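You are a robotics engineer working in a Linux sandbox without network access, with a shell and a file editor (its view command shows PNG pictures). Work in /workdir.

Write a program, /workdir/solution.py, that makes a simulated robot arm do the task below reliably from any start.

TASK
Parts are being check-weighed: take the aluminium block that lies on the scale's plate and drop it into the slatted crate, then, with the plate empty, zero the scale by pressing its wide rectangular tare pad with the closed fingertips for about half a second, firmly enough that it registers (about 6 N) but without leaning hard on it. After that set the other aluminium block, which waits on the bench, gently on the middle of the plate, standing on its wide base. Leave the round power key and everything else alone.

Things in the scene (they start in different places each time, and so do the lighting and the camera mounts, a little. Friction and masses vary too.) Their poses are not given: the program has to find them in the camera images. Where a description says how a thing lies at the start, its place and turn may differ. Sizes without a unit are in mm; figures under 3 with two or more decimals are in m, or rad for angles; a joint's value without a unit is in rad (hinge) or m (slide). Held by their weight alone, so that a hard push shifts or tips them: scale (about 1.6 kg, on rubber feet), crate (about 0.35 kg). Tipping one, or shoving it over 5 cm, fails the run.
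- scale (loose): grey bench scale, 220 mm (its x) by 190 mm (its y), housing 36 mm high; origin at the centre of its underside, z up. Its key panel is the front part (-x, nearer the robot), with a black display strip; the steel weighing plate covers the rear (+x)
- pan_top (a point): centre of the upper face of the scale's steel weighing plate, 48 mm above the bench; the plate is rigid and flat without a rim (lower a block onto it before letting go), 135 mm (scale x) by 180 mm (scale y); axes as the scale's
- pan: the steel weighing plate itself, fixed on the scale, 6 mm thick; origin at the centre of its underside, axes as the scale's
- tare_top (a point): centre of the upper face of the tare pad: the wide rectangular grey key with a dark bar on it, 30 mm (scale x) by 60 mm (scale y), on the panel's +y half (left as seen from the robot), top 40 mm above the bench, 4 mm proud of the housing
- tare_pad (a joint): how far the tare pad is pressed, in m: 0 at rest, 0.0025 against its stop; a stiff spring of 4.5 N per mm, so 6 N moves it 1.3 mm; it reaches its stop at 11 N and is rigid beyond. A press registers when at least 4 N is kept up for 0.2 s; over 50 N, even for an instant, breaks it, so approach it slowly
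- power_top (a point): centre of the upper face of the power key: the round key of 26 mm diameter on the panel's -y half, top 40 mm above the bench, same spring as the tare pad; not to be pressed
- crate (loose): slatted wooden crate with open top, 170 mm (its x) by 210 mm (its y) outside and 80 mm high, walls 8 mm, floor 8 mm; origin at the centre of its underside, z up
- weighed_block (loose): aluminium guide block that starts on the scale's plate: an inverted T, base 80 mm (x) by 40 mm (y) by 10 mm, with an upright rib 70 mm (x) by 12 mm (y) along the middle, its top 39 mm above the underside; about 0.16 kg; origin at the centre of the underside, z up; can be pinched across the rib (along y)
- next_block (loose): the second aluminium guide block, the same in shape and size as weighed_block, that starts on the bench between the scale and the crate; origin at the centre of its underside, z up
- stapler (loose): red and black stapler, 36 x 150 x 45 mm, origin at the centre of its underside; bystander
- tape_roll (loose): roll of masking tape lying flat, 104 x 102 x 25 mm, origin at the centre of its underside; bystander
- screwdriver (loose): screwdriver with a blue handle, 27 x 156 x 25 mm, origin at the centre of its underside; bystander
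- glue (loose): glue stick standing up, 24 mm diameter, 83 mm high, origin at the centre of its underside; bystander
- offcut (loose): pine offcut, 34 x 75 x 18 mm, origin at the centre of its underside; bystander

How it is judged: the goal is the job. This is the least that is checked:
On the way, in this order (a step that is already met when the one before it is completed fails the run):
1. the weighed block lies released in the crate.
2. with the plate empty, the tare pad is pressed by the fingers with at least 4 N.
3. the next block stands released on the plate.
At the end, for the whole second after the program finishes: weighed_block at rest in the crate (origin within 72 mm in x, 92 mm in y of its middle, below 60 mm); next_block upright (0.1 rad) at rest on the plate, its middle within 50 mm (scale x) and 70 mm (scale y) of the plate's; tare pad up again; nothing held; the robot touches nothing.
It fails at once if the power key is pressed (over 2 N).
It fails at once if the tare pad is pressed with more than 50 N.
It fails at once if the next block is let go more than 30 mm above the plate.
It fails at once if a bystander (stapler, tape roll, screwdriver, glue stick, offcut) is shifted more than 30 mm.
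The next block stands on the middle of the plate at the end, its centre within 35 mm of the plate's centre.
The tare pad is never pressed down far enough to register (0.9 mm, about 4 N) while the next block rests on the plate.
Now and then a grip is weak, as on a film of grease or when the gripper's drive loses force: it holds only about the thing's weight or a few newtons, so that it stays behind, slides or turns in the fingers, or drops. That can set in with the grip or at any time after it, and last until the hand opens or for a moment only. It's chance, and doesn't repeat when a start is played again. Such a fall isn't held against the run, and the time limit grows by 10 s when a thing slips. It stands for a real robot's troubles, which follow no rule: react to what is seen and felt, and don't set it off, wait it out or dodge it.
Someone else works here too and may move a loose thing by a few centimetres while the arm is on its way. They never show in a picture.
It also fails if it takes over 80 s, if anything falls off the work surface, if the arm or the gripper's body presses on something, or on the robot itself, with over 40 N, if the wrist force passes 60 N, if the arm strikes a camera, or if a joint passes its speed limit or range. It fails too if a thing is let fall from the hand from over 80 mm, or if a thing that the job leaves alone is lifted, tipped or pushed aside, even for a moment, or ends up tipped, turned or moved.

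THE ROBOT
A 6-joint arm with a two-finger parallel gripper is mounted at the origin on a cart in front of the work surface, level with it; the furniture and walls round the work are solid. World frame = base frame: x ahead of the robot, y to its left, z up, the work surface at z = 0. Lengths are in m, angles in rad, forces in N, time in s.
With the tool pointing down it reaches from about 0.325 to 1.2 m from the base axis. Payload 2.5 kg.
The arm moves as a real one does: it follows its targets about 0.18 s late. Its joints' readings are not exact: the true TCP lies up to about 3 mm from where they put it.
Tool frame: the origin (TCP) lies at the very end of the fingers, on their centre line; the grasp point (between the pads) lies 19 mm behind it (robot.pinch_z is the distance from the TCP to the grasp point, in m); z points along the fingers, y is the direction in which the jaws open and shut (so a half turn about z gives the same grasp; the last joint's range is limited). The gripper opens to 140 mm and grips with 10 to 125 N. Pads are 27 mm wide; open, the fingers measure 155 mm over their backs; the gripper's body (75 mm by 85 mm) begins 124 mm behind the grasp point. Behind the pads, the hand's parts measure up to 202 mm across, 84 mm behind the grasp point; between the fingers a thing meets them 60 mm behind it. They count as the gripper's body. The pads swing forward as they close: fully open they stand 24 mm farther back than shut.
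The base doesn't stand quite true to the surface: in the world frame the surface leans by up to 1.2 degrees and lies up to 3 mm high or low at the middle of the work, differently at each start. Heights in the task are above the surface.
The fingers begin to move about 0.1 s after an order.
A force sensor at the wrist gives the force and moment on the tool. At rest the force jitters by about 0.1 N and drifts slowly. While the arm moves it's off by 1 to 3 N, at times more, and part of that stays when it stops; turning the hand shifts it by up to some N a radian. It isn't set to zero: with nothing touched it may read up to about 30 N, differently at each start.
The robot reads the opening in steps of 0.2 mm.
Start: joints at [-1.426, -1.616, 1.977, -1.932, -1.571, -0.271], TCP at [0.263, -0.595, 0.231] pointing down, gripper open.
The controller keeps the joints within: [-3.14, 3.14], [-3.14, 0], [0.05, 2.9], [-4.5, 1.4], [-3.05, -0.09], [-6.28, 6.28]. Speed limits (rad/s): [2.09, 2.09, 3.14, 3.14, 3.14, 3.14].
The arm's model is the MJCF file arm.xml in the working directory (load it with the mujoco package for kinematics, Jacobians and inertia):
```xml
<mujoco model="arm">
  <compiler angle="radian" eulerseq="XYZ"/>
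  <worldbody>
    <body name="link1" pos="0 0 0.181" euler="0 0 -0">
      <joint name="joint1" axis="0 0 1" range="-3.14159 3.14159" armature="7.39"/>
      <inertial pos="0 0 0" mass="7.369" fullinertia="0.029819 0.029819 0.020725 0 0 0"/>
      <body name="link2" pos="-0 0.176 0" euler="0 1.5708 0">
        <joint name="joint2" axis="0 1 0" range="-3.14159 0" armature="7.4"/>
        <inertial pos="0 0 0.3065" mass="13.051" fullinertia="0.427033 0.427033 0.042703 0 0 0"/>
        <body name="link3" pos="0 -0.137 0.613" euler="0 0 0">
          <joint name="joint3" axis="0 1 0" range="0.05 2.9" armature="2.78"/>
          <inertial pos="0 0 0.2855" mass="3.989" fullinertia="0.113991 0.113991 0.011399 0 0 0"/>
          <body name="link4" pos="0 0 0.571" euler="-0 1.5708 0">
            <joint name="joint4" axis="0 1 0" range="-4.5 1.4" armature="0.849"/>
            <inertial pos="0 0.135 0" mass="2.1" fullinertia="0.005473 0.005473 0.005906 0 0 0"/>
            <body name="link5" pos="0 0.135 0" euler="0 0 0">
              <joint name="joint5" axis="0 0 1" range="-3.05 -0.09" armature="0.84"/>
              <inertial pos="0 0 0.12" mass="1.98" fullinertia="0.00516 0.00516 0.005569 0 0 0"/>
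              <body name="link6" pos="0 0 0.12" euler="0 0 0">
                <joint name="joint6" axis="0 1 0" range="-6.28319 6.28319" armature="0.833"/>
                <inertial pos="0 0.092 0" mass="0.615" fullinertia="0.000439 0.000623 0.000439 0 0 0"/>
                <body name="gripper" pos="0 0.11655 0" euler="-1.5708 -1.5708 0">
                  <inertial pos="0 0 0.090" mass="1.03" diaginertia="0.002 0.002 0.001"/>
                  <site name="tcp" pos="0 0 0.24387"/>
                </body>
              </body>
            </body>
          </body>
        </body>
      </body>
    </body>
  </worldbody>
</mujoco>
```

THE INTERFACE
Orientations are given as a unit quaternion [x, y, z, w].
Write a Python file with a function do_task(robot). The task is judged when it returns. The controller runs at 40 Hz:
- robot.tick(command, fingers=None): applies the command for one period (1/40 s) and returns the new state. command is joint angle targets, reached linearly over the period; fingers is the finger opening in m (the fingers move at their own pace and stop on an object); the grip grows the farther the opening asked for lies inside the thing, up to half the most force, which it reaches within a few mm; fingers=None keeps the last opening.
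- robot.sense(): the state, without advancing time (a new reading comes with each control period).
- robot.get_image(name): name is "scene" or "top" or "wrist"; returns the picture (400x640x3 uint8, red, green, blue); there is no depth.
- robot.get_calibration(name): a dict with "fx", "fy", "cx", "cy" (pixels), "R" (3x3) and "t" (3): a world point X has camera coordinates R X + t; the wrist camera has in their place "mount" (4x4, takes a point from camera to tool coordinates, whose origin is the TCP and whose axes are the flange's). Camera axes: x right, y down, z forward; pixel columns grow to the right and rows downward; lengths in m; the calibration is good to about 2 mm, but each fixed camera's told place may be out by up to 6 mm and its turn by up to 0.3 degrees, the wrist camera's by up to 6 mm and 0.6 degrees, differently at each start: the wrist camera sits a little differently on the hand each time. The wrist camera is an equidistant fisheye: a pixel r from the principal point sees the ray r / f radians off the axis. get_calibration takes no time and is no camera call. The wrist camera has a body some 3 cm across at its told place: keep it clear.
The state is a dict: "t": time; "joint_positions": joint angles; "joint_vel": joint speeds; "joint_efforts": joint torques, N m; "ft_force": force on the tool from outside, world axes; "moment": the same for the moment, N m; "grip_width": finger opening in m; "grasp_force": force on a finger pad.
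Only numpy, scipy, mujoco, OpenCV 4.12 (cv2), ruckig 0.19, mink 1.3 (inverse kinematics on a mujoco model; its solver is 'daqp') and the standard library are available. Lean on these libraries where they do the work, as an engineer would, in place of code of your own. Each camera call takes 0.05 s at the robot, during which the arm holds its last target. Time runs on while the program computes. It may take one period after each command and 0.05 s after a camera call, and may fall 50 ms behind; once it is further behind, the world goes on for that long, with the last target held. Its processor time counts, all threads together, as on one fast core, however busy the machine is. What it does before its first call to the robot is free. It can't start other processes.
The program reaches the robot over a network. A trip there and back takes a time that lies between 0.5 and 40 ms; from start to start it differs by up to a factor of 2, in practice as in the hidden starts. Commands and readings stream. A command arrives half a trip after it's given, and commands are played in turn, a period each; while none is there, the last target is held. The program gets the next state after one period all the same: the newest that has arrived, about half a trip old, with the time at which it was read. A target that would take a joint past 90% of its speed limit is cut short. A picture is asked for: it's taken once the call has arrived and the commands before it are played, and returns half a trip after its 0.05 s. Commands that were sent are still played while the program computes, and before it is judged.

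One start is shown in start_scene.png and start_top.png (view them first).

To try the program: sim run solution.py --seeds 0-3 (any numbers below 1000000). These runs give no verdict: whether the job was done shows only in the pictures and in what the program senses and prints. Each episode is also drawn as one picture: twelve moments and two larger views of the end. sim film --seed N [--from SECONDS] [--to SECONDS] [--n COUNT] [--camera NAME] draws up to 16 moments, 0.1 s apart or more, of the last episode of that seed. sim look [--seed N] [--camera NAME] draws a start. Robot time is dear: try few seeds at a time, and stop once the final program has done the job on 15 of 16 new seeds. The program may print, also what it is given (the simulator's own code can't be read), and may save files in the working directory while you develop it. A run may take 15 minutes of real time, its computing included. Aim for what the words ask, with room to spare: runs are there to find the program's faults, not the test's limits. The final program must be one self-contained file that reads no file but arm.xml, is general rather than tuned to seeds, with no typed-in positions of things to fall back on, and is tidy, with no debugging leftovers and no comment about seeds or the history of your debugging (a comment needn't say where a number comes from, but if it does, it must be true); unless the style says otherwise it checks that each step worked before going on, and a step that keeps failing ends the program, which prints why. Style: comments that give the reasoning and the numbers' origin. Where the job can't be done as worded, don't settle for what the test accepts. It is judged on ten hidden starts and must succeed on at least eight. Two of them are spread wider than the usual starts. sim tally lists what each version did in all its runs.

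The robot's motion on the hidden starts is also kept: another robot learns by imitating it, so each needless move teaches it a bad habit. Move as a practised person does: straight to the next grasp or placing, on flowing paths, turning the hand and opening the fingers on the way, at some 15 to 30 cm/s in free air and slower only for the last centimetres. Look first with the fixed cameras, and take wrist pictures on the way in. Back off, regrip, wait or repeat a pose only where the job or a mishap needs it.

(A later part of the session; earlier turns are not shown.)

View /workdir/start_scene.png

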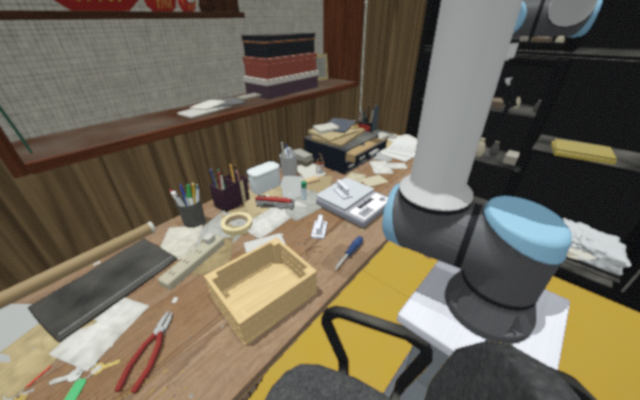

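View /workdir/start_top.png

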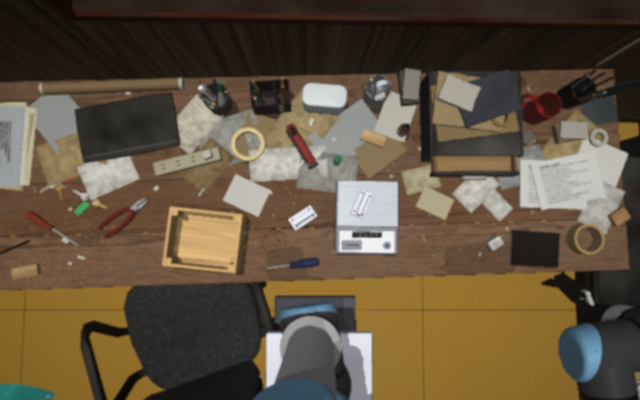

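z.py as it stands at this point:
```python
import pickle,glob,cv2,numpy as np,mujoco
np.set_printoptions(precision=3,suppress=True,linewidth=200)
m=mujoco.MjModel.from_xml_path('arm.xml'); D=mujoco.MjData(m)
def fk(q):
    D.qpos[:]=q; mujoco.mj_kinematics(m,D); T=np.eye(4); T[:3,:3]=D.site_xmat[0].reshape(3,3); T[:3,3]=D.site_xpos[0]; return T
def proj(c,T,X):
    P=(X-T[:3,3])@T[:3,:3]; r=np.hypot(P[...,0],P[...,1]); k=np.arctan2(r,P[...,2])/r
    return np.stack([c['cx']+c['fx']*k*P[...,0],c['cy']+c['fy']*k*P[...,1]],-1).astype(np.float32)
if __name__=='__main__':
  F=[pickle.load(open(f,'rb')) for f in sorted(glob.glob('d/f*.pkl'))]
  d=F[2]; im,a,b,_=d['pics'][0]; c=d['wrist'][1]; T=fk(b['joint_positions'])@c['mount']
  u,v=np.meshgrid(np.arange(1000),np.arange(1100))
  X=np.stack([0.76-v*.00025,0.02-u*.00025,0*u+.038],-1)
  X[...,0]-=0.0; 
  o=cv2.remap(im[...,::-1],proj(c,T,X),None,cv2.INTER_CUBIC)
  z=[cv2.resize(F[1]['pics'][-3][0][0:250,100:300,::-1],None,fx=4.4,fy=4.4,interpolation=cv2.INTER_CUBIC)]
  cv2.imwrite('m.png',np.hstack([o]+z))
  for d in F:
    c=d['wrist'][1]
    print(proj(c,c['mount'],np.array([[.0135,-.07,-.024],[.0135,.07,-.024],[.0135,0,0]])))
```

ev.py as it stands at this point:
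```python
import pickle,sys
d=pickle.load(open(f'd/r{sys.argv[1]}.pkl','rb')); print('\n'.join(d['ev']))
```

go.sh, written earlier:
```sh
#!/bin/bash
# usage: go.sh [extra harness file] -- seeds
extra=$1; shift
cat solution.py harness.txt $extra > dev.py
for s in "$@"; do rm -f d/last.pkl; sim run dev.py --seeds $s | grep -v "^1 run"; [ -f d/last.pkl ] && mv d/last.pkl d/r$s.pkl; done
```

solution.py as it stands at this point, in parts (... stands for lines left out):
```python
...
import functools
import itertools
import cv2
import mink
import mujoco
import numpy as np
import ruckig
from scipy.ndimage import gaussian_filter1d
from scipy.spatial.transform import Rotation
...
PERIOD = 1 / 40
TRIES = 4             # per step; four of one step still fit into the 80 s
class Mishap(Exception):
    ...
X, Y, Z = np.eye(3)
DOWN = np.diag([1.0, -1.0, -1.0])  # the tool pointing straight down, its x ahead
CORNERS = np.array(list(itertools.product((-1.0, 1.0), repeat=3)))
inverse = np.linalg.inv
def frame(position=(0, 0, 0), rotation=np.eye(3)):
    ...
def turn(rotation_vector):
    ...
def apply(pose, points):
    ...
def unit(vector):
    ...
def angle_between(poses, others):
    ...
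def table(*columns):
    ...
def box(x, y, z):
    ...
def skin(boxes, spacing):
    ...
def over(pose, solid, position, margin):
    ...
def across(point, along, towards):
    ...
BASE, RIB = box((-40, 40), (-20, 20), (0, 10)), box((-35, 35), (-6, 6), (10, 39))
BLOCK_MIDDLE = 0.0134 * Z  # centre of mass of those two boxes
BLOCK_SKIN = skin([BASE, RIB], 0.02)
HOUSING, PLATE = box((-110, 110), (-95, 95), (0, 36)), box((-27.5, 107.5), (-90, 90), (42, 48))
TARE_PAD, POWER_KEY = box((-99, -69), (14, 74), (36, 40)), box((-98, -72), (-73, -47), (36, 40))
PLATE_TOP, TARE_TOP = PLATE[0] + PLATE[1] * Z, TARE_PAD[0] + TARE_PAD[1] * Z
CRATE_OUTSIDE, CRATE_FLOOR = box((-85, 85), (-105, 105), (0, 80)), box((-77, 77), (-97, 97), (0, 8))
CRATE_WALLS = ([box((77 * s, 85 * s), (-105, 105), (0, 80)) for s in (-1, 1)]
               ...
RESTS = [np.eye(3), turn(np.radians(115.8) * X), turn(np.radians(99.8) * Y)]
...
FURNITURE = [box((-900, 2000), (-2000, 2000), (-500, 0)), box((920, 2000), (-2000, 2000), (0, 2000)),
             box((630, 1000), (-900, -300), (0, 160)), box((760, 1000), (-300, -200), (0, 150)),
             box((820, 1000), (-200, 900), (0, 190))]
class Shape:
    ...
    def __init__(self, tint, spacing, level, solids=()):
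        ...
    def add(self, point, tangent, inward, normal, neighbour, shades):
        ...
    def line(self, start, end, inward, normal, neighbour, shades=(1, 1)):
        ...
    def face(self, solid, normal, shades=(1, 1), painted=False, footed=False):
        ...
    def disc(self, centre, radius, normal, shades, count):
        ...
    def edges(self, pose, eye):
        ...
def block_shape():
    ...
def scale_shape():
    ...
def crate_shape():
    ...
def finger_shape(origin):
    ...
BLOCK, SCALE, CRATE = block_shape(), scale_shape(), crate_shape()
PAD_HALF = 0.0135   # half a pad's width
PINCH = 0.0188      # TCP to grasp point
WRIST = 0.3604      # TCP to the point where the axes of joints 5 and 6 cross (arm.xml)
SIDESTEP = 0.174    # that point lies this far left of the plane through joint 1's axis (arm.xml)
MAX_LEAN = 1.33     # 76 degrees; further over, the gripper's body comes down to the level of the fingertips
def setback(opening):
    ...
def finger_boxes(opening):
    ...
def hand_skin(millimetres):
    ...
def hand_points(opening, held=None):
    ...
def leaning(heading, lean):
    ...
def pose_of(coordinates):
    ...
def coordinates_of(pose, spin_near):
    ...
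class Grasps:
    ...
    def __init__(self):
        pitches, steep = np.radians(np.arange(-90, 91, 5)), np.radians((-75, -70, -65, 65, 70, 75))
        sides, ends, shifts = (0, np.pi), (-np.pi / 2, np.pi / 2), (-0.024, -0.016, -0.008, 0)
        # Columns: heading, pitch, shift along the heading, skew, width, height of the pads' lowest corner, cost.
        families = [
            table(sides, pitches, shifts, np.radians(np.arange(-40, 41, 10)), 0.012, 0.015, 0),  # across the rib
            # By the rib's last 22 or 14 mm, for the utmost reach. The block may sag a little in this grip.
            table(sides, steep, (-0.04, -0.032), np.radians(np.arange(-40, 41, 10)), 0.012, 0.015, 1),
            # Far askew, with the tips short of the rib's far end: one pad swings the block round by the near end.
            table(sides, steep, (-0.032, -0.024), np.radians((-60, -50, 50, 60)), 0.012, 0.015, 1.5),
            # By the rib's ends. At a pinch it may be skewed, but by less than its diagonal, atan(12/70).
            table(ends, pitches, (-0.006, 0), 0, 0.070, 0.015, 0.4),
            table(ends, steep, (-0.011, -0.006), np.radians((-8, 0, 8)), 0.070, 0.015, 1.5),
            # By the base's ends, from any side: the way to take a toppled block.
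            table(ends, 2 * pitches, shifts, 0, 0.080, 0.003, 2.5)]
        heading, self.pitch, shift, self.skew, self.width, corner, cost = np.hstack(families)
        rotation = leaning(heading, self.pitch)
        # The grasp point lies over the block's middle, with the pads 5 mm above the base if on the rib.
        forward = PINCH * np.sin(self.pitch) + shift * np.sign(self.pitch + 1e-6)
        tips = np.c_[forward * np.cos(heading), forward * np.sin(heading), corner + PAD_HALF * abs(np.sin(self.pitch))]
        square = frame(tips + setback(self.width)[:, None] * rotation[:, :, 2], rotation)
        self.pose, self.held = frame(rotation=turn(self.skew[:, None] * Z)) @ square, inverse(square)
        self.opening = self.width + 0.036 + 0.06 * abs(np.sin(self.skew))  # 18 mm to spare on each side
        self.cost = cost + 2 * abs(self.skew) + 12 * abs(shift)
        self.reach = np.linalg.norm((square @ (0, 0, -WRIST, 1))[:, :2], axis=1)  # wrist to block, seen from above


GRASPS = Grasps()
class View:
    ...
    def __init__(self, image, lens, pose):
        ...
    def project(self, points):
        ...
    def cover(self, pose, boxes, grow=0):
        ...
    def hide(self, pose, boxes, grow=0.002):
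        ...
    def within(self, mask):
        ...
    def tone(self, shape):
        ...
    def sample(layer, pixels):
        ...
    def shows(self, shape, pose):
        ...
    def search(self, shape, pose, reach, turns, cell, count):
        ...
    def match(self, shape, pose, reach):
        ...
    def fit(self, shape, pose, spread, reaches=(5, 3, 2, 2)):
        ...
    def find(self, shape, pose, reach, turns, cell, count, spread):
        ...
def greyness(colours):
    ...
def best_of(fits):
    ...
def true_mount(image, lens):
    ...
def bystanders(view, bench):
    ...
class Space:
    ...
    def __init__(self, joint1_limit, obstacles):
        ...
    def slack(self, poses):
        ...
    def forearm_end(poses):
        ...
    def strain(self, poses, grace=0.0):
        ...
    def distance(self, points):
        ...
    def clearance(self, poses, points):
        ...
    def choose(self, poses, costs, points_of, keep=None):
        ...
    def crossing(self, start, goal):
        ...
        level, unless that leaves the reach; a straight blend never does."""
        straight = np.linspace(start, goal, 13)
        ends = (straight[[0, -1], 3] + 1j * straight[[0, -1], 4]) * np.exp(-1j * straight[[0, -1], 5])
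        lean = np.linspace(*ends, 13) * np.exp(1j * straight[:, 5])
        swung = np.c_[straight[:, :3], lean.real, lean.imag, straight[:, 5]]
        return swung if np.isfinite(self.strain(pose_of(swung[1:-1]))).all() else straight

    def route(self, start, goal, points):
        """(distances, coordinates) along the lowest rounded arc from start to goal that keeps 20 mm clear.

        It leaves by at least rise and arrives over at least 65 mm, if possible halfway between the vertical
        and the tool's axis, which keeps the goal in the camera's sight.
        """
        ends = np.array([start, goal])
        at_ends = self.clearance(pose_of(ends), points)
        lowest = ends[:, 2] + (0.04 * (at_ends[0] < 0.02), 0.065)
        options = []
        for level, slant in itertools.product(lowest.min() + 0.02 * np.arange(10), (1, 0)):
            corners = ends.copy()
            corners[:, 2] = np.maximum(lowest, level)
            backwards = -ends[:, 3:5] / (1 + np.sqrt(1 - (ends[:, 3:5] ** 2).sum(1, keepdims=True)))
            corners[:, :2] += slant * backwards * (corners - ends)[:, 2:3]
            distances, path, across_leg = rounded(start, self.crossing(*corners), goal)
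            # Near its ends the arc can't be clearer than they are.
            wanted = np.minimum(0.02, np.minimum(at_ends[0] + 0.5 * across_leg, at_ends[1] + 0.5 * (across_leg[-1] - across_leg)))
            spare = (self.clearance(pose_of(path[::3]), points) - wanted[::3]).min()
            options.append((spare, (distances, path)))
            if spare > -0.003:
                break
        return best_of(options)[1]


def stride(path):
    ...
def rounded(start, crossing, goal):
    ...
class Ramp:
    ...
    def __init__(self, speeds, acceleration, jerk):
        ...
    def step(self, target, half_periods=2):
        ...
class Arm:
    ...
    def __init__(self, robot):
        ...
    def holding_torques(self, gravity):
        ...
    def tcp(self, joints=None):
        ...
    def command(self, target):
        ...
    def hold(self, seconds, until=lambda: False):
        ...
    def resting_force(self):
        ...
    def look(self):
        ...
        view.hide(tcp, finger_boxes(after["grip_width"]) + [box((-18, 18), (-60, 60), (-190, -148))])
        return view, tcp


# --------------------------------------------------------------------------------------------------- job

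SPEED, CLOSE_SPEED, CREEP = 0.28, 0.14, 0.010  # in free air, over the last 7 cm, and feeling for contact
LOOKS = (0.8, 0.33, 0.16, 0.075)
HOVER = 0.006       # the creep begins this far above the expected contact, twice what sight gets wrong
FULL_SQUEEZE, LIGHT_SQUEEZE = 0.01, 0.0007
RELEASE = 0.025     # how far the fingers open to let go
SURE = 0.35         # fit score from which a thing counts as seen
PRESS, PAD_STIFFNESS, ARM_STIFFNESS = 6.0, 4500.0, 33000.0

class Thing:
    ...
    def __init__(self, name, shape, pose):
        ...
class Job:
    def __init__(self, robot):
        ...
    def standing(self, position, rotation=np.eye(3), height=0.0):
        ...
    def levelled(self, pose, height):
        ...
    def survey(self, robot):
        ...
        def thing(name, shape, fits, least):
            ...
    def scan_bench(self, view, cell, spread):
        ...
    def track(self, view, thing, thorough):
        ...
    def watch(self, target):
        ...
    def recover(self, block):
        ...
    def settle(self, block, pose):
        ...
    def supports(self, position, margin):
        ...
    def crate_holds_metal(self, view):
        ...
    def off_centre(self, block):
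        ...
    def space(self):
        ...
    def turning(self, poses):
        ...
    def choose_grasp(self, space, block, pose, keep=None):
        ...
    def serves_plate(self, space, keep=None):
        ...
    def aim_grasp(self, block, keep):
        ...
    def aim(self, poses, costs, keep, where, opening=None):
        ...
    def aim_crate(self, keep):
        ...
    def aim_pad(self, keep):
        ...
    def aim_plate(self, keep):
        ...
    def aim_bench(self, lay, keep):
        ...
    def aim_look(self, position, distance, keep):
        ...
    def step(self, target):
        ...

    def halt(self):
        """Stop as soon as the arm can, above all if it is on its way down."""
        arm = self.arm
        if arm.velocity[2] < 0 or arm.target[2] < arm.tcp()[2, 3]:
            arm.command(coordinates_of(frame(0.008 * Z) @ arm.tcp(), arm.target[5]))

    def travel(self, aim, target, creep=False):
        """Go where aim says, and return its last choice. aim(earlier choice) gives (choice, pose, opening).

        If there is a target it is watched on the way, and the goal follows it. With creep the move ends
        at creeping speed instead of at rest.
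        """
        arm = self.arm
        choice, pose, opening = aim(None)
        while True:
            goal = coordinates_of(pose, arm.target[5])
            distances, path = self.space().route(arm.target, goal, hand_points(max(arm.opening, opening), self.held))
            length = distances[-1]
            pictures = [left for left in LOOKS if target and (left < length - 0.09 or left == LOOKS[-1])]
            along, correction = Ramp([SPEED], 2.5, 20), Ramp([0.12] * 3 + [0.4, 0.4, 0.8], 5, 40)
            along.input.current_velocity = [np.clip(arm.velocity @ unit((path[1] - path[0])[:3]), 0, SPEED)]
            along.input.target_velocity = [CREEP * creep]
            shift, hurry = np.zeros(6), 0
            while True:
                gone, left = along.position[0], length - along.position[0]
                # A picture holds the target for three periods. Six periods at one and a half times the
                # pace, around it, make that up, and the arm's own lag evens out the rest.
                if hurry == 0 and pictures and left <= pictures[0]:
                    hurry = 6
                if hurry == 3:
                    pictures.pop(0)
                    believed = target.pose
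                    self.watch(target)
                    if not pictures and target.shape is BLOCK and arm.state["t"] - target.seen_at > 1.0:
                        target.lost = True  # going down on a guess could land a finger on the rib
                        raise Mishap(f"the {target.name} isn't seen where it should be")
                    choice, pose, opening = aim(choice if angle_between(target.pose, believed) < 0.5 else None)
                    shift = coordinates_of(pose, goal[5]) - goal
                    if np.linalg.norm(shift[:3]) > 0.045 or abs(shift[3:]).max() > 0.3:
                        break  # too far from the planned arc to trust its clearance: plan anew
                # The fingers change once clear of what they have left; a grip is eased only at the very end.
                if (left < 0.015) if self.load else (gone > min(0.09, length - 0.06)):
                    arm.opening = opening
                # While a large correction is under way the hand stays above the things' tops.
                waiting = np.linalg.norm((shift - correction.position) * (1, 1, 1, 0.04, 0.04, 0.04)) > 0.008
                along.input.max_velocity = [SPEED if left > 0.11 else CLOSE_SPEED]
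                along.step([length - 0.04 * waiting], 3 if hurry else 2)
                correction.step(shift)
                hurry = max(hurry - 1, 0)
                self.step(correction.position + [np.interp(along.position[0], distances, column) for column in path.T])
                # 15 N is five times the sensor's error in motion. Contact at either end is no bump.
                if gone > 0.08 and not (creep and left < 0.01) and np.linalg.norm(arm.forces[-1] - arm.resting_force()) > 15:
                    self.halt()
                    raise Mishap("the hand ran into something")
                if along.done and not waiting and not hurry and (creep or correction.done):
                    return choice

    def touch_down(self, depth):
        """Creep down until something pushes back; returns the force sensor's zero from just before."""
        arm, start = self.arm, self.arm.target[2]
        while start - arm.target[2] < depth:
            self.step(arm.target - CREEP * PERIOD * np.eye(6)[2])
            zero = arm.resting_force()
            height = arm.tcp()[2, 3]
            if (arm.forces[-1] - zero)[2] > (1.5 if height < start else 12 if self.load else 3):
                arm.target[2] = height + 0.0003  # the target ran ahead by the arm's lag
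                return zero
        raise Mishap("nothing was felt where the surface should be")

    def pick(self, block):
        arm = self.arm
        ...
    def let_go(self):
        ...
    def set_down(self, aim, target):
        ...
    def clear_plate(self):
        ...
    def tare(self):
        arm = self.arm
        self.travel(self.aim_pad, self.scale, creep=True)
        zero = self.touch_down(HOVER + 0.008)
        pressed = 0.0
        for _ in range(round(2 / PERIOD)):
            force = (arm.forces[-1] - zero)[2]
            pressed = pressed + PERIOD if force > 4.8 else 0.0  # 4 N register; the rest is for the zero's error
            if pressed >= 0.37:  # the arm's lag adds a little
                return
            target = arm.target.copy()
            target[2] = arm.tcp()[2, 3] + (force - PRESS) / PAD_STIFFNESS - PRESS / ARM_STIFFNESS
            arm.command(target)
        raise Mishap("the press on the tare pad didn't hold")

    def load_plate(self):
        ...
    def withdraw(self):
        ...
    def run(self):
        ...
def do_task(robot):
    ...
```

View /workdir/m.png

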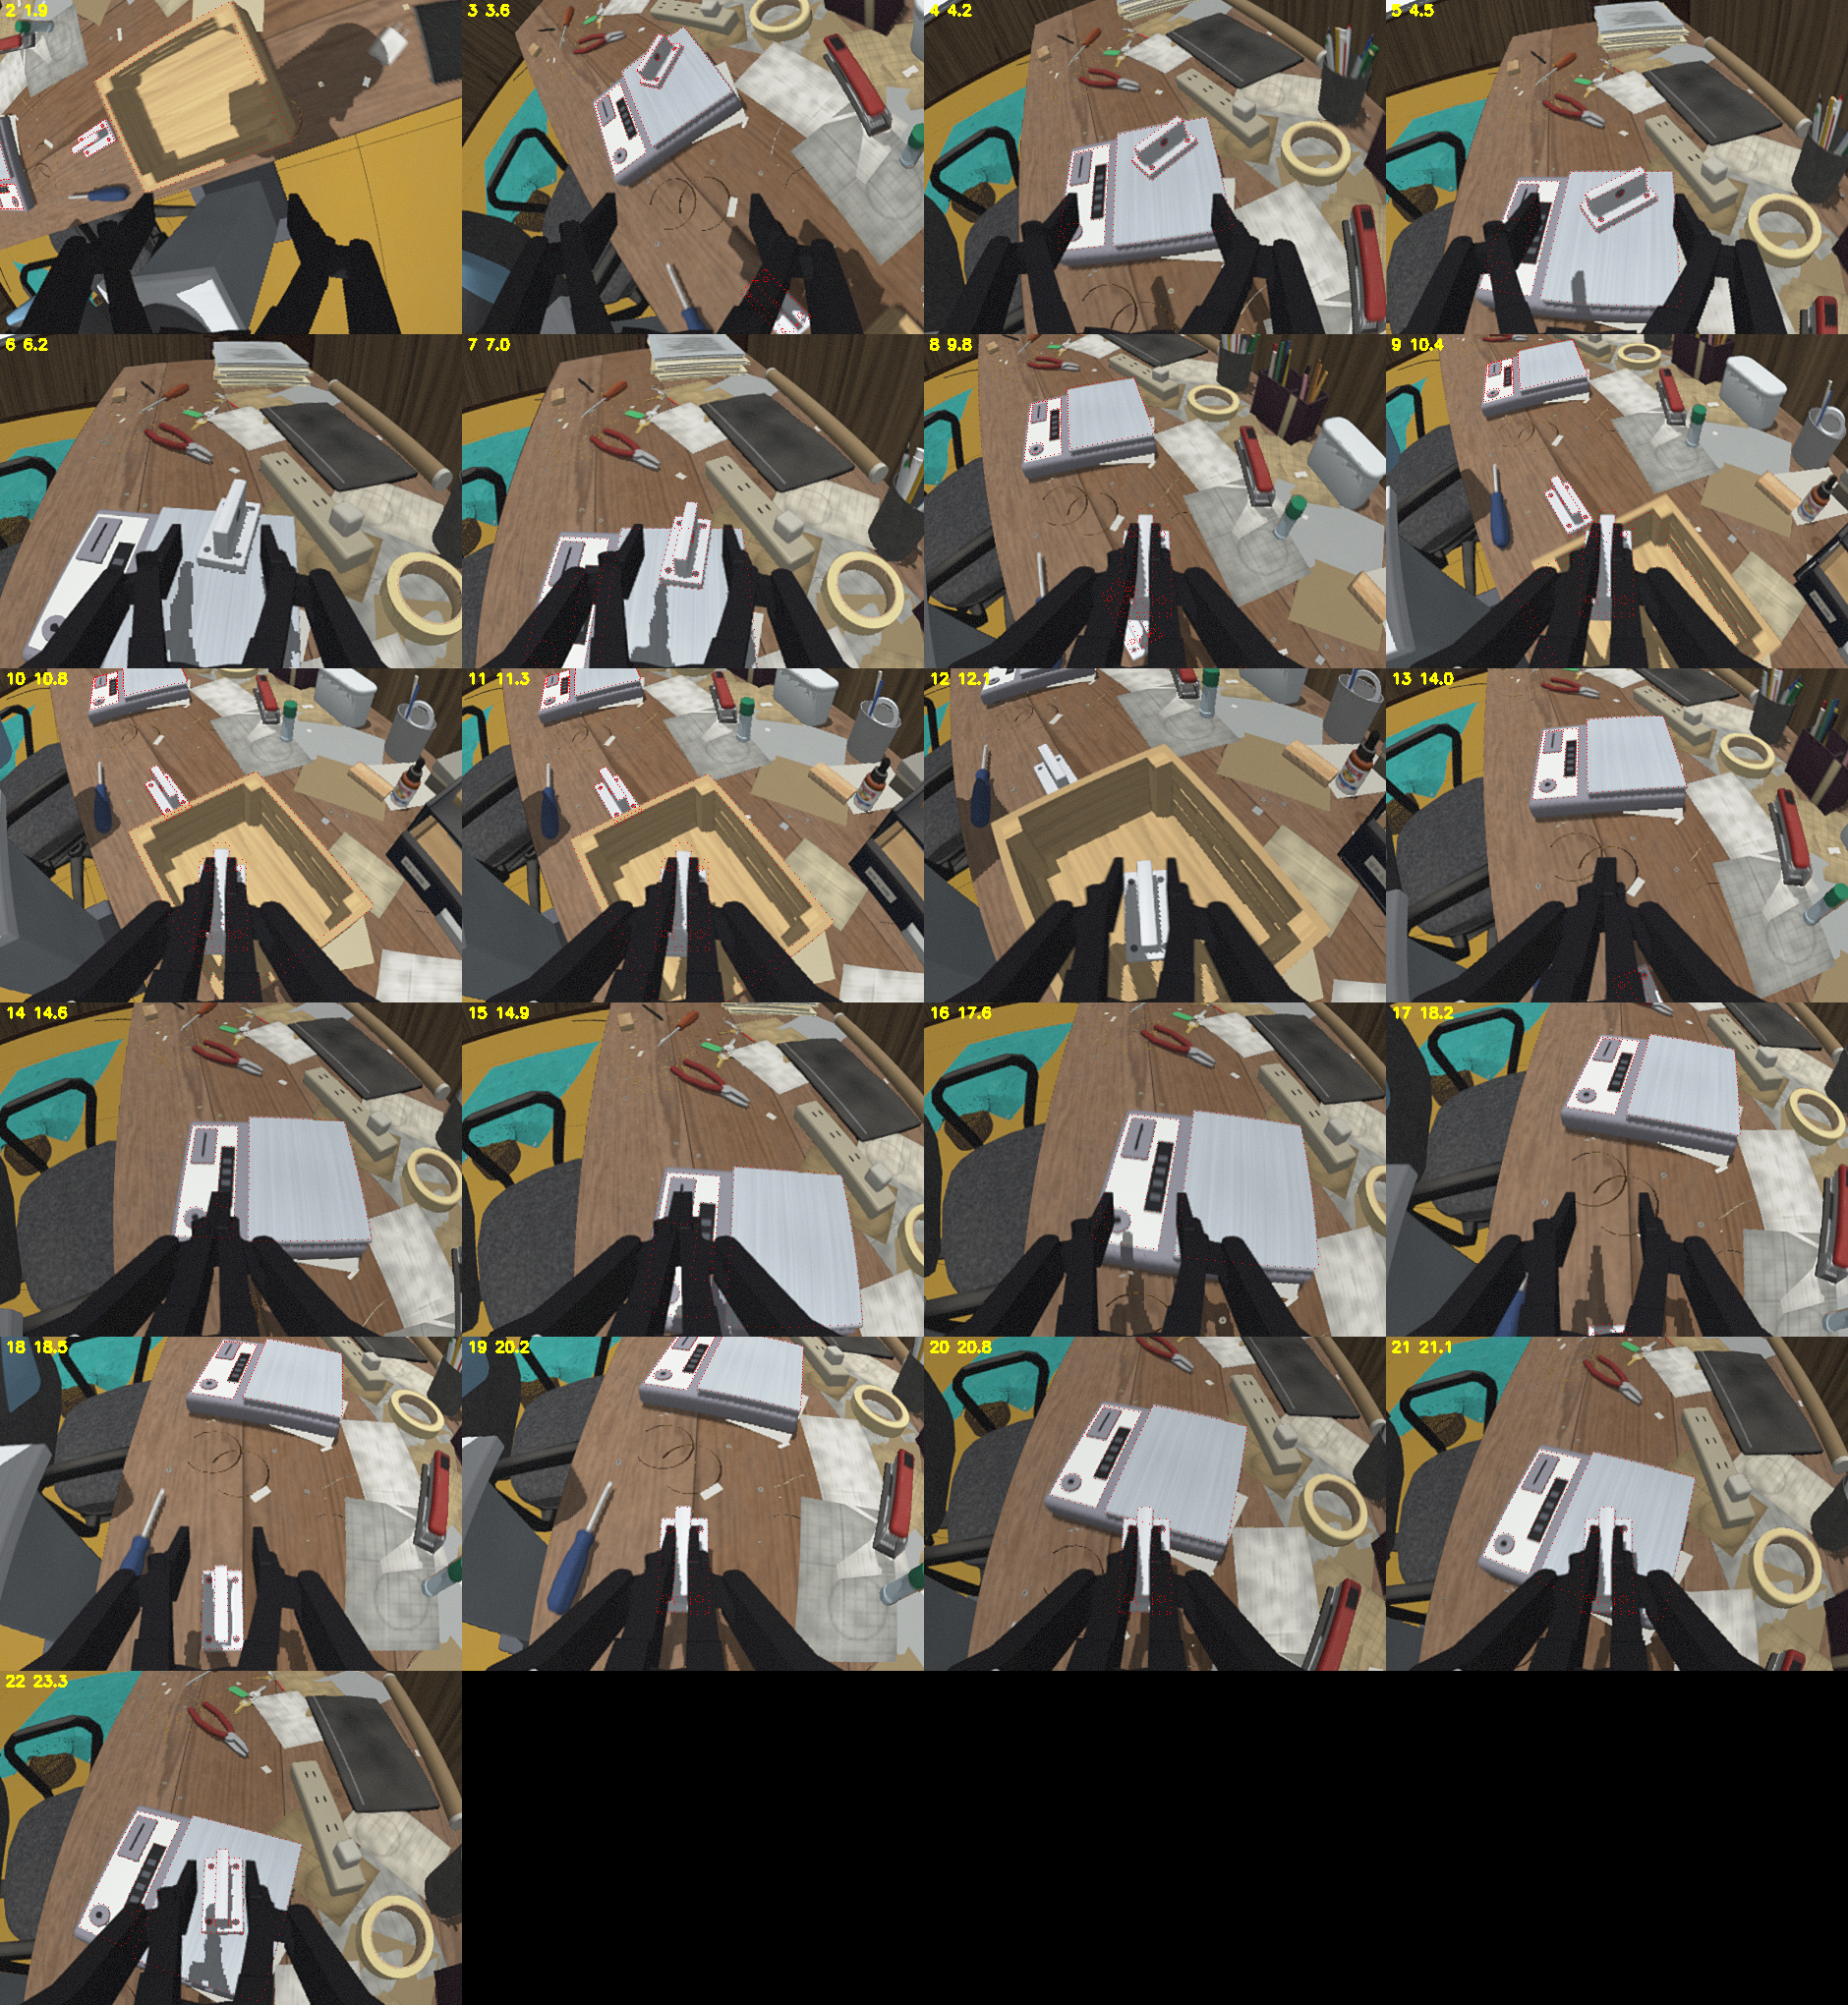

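```bash
cd /workdir && python3 - <<'E'
import pickle,numpy as np
from z import fk
for s in (8,20,14,22,1,9,39,6,18):
    d=pickle.load(open(f'd/r{s}.pkl','rb')); S=[x[2] for x in d['ticks']]
    n,z=d['touch'][0]
    f=np.array([x['ft_force'][2]-z[2] for x in S[n-1:n+30]]); h=np.array([fk(x['joint_positions'])[2,3] for x in S[n-1:n+30]])*1e3
    print(s,[(round(a,1),round(b-h[0],2)) for a,b in zip(f[::4].tolist(),h[::4].tolist())])
E
```

```text
8 [(1.5, np.float64(0.0)), (4.2, np.float64(-0.73)), (5.0, np.float64(-0.91)), (5.2, np.float64(-0.97)), (5.4, np.float64(-0.99)), (5.4, np.float64(-1.0)), (5.3, np.float64(-1.0)), (5.2, np.float64(-0.97))]
20 [(2.0, np.float64(0.0)), (4.2, np.float64(-0.71)), (5.0, np.float64(-0.89)), (5.2, np.float64(-0.95)), (5.4, np.float64(-0.98)), (5.4, np.float64(-0.99)), (5.4, np.float64(-1.0)), (5.3, np.float64(-0.99))]
14 [(1.7, np.float64(0.0)), (4.0, np.float64(-0.71)), (4.9, np.float64(-0.91)), (5.0, np.float64(-0.97)), (5.1, np.float64(-1.0)), (5.1, np.float64(-1.01)), (5.1, np.float64(-1.02)), (5.2, np.float64(-1.02))]
22 [(1.9, np.float64(0.0)), (4.3, np.float64(-0.73)), (4.9, np.float64(-0.88)), (5.0, np.float64(-0.92)), (5.2, np.float64(-0.93)), (5.2, np.float64(-0.94)), (5.2, np.float64(-0.94)), (5.1, np.float64(-0.93))]
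1 [(1.8, np.float64(0.0)), (4.4, np.float64(-0.75)), (5.3, np.float64(-0.98)), (5.8, np.float64(-1.07)), (6.0, np.float64(-1.12)), (6.0, np.float64(-1.13)), (5.9, np.float64(-1.13)), (3.7, np.float64(-0.63))]
9 [(1.7, np.float64(0.0)), (4.0, np.float64(-0.78)), (5.0, np.float64(-1.05)), (5.3, np.float64(-1.19)), (5.8, np.float64(-1.27)), (6.0, np.float64(-1.31)), (6.0, np.float64(-1.33)), (5.6, np.float64(-1.28))]
39 [(2.2, np.float64(0.0)), (4.6, np.float64(-0.73)), (5.2, np.float64(-0.94)), (5.6, np.float64(-1.04)), (5.8, np.float64(-1.1)), (5.9, np.float64(-1.13)), (5.8, np.float64(-1.12)), (2.4, np.float64(-0.35))]
6 [(1.6, np.float64(0.0)), (4.8, np.float64(-0.79)), (5.6, np.float64(-0.98)), (6.0, np.float64(-1.05)), (6.1, np.float64(-1.07)), (6.2, np.float64(-1.08)), (6.0, np.float64(-1.05)), (2.5, np.float64(-0.32))]
18 [(1.9, np.float64(0.0)), (4.3, np.float64(-0.72)), (5.1, np.float64(-0.94)), (5.4, np.float64(-1.03)), (5.6, np.float64(-1.09)), (5.6, np.float64(-1.11)), (5.7, np.float64(-1.12)), (3.4, np.float64(-0.67))]
```

```bash
cd /workdir && python3 - <<'E'
s=open('solution.py').read()
def rep(a,b,n=1):
    global s
    assert s.count(a)==n,(a,s.count(a))
    s=s.replace(a,b)
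# grasps
a=s.index("            # By the rib's last 22"); b=s.index("            # By the rib's ends.")
s=s[:a]+'''            # By the rib's last 22 or 14 mm, for the utmost reach. The block may sag a little in this grip.
            table(sides, steep, -0.032, np.radians(np.arange(-20, 21, 10)), 0.012, 0.015, 1),
            table(sides, steep, -0.04, 0, 0.012, 0.015, 1),
            # Far askew: one pad swings the block round by its near end, which leaves it up to 20 mm further off.
            table(sides, steep, (-0.012, -0.006), np.radians((-60, -50, 50, 60)), 0.012, 0.015, 1.5),
'''+s[b:]
rep("self.cost = cost + 2 * abs(self.skew) + 12 * abs(shift)","self.cost = cost + 2 * abs(self.skew) + 12 * abs(shift) + 30 * abs(shift * self.skew)")
# route
rep('''    def route(self, start, goal, points):''','''    def route(self, start, goal, points, descent):''')
rep('''        It leaves by at least rise and arrives over at least 65 mm, if possible halfway between the vertical
        and the tool's axis, which keeps the goal in the camera's sight.
''','''        It leaves a contact upwards by at least 40 mm and comes down by at least descent, if possible halfway
        between the vertical and the tool's axis, which keeps the goal in the camera's sight.
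''')
rep("(at_ends[0] < 0.02), 0.065)","(at_ends[0] < 0.02), descent)")
a=s.index("    def travel("); b=s.index("    def touch_down(")
s=s[:a]+'''    def travel(self, aim, target, creep=False):
        """Go where aim says, and return its last choice. aim(earlier choice) gives (choice, pose, opening).

        If there is a target it is watched on the way, and the goal follows it. With creep the move ends
        at creeping speed instead of at rest.
        """
        arm = self.arm
        # This far before the goal, fingers and load are still above the target's top, wherever it has been
        # moved: the rib rises 24 mm above the fingertips' goal, and the crate's rim 60 mm above the load's.
        gate = 0.085 if target is self.crate else 0.04
        choice, pose, opening = aim(None)
        while True:
            goal = coordinates_of(pose, arm.target[5])
            points = hand_points(max(arm.opening, opening), self.held)
            distances, path = self.space().route(arm.target, goal, points, gate + 0.025)
            length = distances[-1]
            pictures = [gate + ahead for ahead in LOOKS if target and (gate + ahead < length - 0.09 or ahead == LOOKS[-1])]
            along, correction = Ramp([SPEED], 2.5, 20), Ramp([0.12] * 3 + [0.4, 0.4, 0.8], 5, 40)
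            along.input.current_velocity = [np.clip(arm.velocity @ unit((path[1] - path[0])[:3]), 0, SPEED)]
            along.input.target_velocity = [CREEP * creep]
            shift, hurry, blind, extra_pictures = np.zeros(6), 0, False, 2
            while True:
                gone, left = along.position[0], length - along.position[0]
                # A picture holds the target for three periods. Six periods at one and a half times the
                # pace, around it, make that up, and the arm's own lag evens out the rest.
                if hurry == 0 and pictures and left <= pictures[0]:
                    hurry = 6
                if hurry == 3:
                    pictures.pop(0)
                    believed = target.pose
                    self.watch(target)
                    blind = not pictures and arm.state["t"] - target.seen_at > 0.8
                    if blind and extra_pictures:  # the view improves as the arm catches up at the gate
                        pictures, extra_pictures = [np.inf], extra_pictures - 1
                    elif blind and target.shape is BLOCK:
                        target.lost = True  # going down on a guess could land a finger on the rib
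                        raise Mishap(f"the {target.name} isn't seen where it should be")
                    choice, pose, opening = aim(choice if angle_between(target.pose, believed) < 0.5 else None)
                    shift = coordinates_of(pose, goal[5]) - goal
                    if np.linalg.norm(shift[:3]) > 0.045 or abs(shift[3:]).max() > 0.3:
                        break  # too far from the planned arc to trust its clearance: plan anew
                # The fingers change once clear of what they have left; a grip is eased only at the very end.
                if (left < 0.015) if self.load else (gone > min(0.09, length - 0.06)):
                    arm.opening = opening
                # The hand waits at the gate for a sight of the target, and for a large correction to be made.
                astray = np.linalg.norm((shift - correction.position) * (1, 1, 1, 0.04, 0.04, 0.04)) > 0.008
                waiting = astray or bool(blind and pictures)
                along.input.max_velocity = [SPEED if left > gate + 0.07 else CLOSE_SPEED]
                along.step([length - gate * waiting], 3 if hurry else 2)
                correction.step(shift)
                hurry = max(hurry - 1, 0)
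                self.step(correction.position + [np.interp(along.position[0], distances, column) for column in path.T])
                # 15 N is five times the sensor's error in motion. Contact at either end is no bump.
                if gone > 0.08 and not (creep and left < 0.01) and np.linalg.norm(arm.forces[-1] - arm.resting_force()) > 15:
                    self.halt()
                    raise Mishap("the hand ran into something")
                if along.done and not waiting and not hurry and (creep or correction.done):
                    return choice

'''+s[b:]
rep("LOOKS = (0.8, 0.33, 0.16, 0.075)","LOOKS = (0.76, 0.29, 0.12, 0.035)")
rep('''        pressed = 0.0
''','''        pressed, first_height, first_force = 0.0, arm.tcp()[2, 3], (arm.forces[-1] - zero)[2]
''')
rep('''            if pressed >= 0.37:  # the arm's lag adds a little
                return
''','''            if pressed >= 0.37:  # the force's rise and fall add 0.2 s above 4 N
                if first_height - arm.tcp()[2, 3] < 0.5 * (force - first_force) / PAD_STIFFNESS:
                    raise Mishap("what was pressed didn't give way like the tare pad")
                return
''')
open('solution.py','w').write(s)
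E
cat > f3.txt <<'E'
_pk=Job.pick
def pk(j,b):
    lay=b.pose; _pk(j,b)
    if b is j.next and not hasattr(j,'toppled'):
        j.toppled=True
        sp=np.array([j.standing(lay[:3,3]+(dx,dy,0),turn(h*Z)@R,up-(BLOCK_SKIN@R[2]).min()) for up in (.006,.015,.025) for h in np.arange(12)*np.pi/6 for dx,dy in ((0,0),(.03,.03),(.03,-.03))
             for R in [turn(s*np.radians(a)*AX) for s in (-1,1) for a in ANG]])
        ch=j.aim(sp@inverse(j.held),20*sp[:,2,3],None,'topple'); j.travel(lambda _:ch,None); j.arm.hold(.3); j.let_go(); j.arm.opening=.08; j.arm.hold(.5); j.withdraw()
        b.pose,b.lost=j.levelled(frame((.02,-.02,0))@b.pose,0),True
        raise Mishap('INJECTED topple')
Job.pick=pk
E
(cat f3.txt; echo "AX=X;ANG=(66,)") > f4.txt; ./go.sh f4.txt 2; python3 ev.py 2 | grep -v "track scale\|watch";  ./go.sh f2.txt 18; python3 ev.py 18 | grep -v "track scale"
```

```text
seed 2: stopped at 15.89 s: the force at the wrist passed 60 N (15.89 s, 0.16 s of it while the program computed)
  peaks (forces smoothed over 0.04 s; joint_speed as a share of its limit): {'wrist_N': 62.95, 'joint_speed': 0.54}; upsets: ['crate was moved 19 mm at 5.1 s']
seed 2 drawn, picture: /workdir/pics/film_27_2.png
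0.00 up [-0.331 -0.651] limit -0.244 tipshift [-4.248  0.291  4.29 ] 0.89
0.00 top scale [ 528.5 -162.8    0.2] yaw -12 tilt 1
0.00 top crate [446.4 160.7   0.2] yaw -12 tilt 1
0.00 top weighed block [ 575.9 -184.5   48.4] yaw -41 tilt 1
0.00 top next block [643.   64.1   1.1] yaw 58 tilt 1
      route L=0.59 top=0.231 8ms
1.66    track weighed block [0.65] 0.65 [ 574.6 -183.7   46. ] yaw -40 tilt 1 8ms
2.27    track weighed block [0.64] 0.64 [ 574.7 -183.1   45.7] yaw -39 tilt 1 8ms
2.58    track weighed block [0.59, 0.59, 0.29] 0.59 [ 574.1 -184.1   45.1] yaw -40 tilt 1 36ms
2.58    track next block [0.68] 0.68 [641.1  64.6   0.3] yaw 59 tilt 1 8ms
3.12 ARRIVED 679 [ 574.  -184.3   60.2] yaw -40 tilt 1 slack 218
3.42 PICKED 0.00927 63.27749848365784
      route L=0.63 top=0.152 12ms
4.75    track crate [0.77] 0.77 [441.5 159.8   3.9] yaw -13 tilt 1 4ms
4.75    track next block [0.6] 0.6 [639.2  63.6   2.5] yaw 60 tilt 1 4ms
5.35    track crate [0.36, 0.81] 0.81 [458.3 150.9   4.2] yaw -12 tilt 1 20ms
5.35    track next block [0.51] 0.51 [640.5  62.7   2.5] yaw 59 tilt 1 8ms
5.68    track crate [0.81] 0.81 [458.7 151.5   3.6] yaw -12 tilt 1 12ms
5.68    track next block [0.61] 0.61 [641.3  63.7   2.4] yaw 59 tilt 1 12ms
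6.66 ARRIVED 432 [458.4 151.1  50.3] yaw 60 tilt 18 slack 24
6.94 METAL 3788
      route L=0.40 top=0.130 20ms
8.22    track crate [0.76] 0.76 [459.5 145.4   2.9] yaw -13 tilt 1 8ms
8.22    track next block [0.35, 0.56, 0.24] 0.56 [640.8  55.7   2.4] yaw 59 tilt 1 40ms
8.53    track crate [0.71] 0.71 [460.  147.6   1.3] yaw -13 tilt 1 8ms
8.53    track next block [0.57] 0.57 [640.7  58.8   0.3] yaw 59 tilt 1 8ms
9.06 ARRIVED 24 [ 451.6 -108.5   43.4] yaw 45 tilt 0 slack 170
9.73 TOUCH mm above expected 1.3
      route L=0.40 top=0.117 16ms
11.48    track crate [0.77] 0.77 [460.4 150.8   3.6] yaw -13 tilt 1 4ms
11.48    track next block [0.64] 0.64 [641.7  62.2   0.2] yaw 59 tilt 1 4ms
11.78    track crate [0.79] 0.79 [459.3 150.7   2.1] yaw -13 tilt 1 4ms
11.78    track next block [0.62] 0.62 [639.9  61.3   0.3] yaw 59 tilt 1 8ms
12.33 ARRIVED 751 [641.4  63.9  17.8] yaw 59 tilt 11 slack 21
12.63 PICKED 0.009064 63.77186179161072
      route L=0.49 top=0.120 44ms
15.11 ARRIVED 26 [655.   83.2  32.1] yaw 129 tilt 67 slack 207
seed 18: ran (22.62 s, 0.23 s of it while the program computed)
  peaks (forces smoothed over 0.04 s; joint_speed as a share of its limit): {'wrist_N': 7.81, 'joint_speed': 0.38}; upsets: ['crate was moved 35 mm at 2.2 s']
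  printed:
    done: the next block stands 3 mm from the plate's middle
seed 18 drawn, picture: /workdir/pics/film_28_18.png
0.00 up [-1.106 -0.041] limit -0.212 tipshift [-3.382 -0.058 -0.862] 0.89
0.00 top scale [506.9 285.4   0.6] yaw -12 tilt 1
0.00 top crate [ 440.1 -270.4    0.6] yaw 2 tilt 1
0.00 top weighed block [553.6 308.6  49.3] yaw 23 tilt 1
0.00 top next block [451.3 -58.8  -2. ] yaw 94 tilt 1
      route L=1.16 top=0.231 20ms
2.04    track crate [0.6] 0.6 [ 438.8 -278.4    2.1] yaw 2 tilt 1 7ms
2.04  watch weighed block 13ms tcp [ 355.9 -312.7  202.2] yaw -17 tilt 17
3.71    track weighed block [0.65] 0.65 [553.  305.5  50.2] yaw 24 tilt 1 8ms
3.71  watch weighed block 23ms tcp [480.4  65.4 163.2] yaw 38 tilt 44
4.30    track weighed block [0.67] 0.67 [553.2 303.9  50.8] yaw 24 tilt 1 8ms
4.30  watch weighed block 19ms tcp [523.6 196.1 150.4] yaw 62 tilt 56
4.62    track weighed block [0.68] 0.68 [552.9 302.6  50.8] yaw 24 tilt 1 8ms
4.62  watch weighed block 24ms tcp [544.9 262.2 134.8] yaw 79 tilt 63
5.17 ARRIVED 2767 [553.6 313.4  78.1] yaw 86 tilt 65 slack 77
5.67 PICKED 0.008858 64.36847325239796
      route L=0.76 top=0.161 8ms
7.46  watch crate 25ms tcp [487.7 -38.7 143.6] yaw 83 tilt 59
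8.07    track next block [0.32, 0.39, 0.32] 0.39 [449.4 -69.5   0.3] yaw 94 tilt 1 39ms
8.07  watch crate 47ms tcp [ 454.1 -209.5  156.3] yaw 81 tilt 56
8.37    track next block [0.56] 0.56 [449.5 -69.6   0.3] yaw 94 tilt 1 12ms
8.37  watch crate 25ms tcp [ 439.3 -285.   154.4] yaw 80 tilt 54
8.58    track crate [0.13, 0.72] 0.72 [ 467.8 -264.     0.6] yaw 2 tilt 1 23ms
8.58    track next block [0.5, 0.5, 0.43] 0.5 [449.7 -68.6   0.3] yaw 94 tilt 1 48ms
8.58  watch crate 78ms tcp [ 435.4 -299.   131.8] yaw 80 tilt 54
9.91 ARRIVED 636 [ 470.2 -250.8   52.9] yaw 80 tilt 54 slack 612
10.18 METAL 3604
      route L=0.74 top=0.133 44ms
12.07  watch scale 18ms tcp [445.   46.9 133.2] yaw 83 tilt 53
12.66  watch scale 15ms tcp [436.3 217.5 131.9] yaw 84 tilt 52
12.95  watch scale 15ms tcp [433.7 295.2 119.9] yaw 85 tilt 52
13.50 ARRIVED 917 [433.1 350.4  56.8] yaw 85 tilt 52 slack 22
14.15 TOUCH mm above expected 1.5
      route L=0.50 top=0.091 4ms
15.69  watch next block 19ms tcp [438.7 208.1  89.3] yaw 88 tilt 50
16.28  watch next block 25ms tcp [445.4  42.   90.1] yaw 92 tilt 47
16.60    track next block [0.68] 0.68 [450.6 -67.9  -0.2] yaw 94 tilt 1 8ms
16.60  watch next block 28ms tcp [449.1 -43.1  85.6] yaw 94 tilt 46
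17.15 ARRIVED 1003 [449.3 -54.7  24.4] yaw 95 tilt 45 slack 379
17.45 PICKED 0.00927 62.54745218976268
      route L=0.43 top=0.138 8ms
18.22  watch scale 23ms tcp [468.9  -9.4  79.3] yaw 95 tilt 45
18.83  watch scale 21ms tcp [516.6 154.6 120.9] yaw 96 tilt 45
19.12  watch scale 18ms tcp [537.8 230.5 132.6] yaw 96 tilt 45
19.65 ARRIVED 114 [543.2 286.2  81.6] yaw 96 tilt 45 slack 25
20.27 TOUCH mm above expected 1.6
21.32    track next block [0.63] 0.63 [544.9 274.   51.5] yaw 95 tilt 1 12ms
21.32  watch next block 31ms tcp [545.3 261.5 137.1] yaw 96 tilt 45
```

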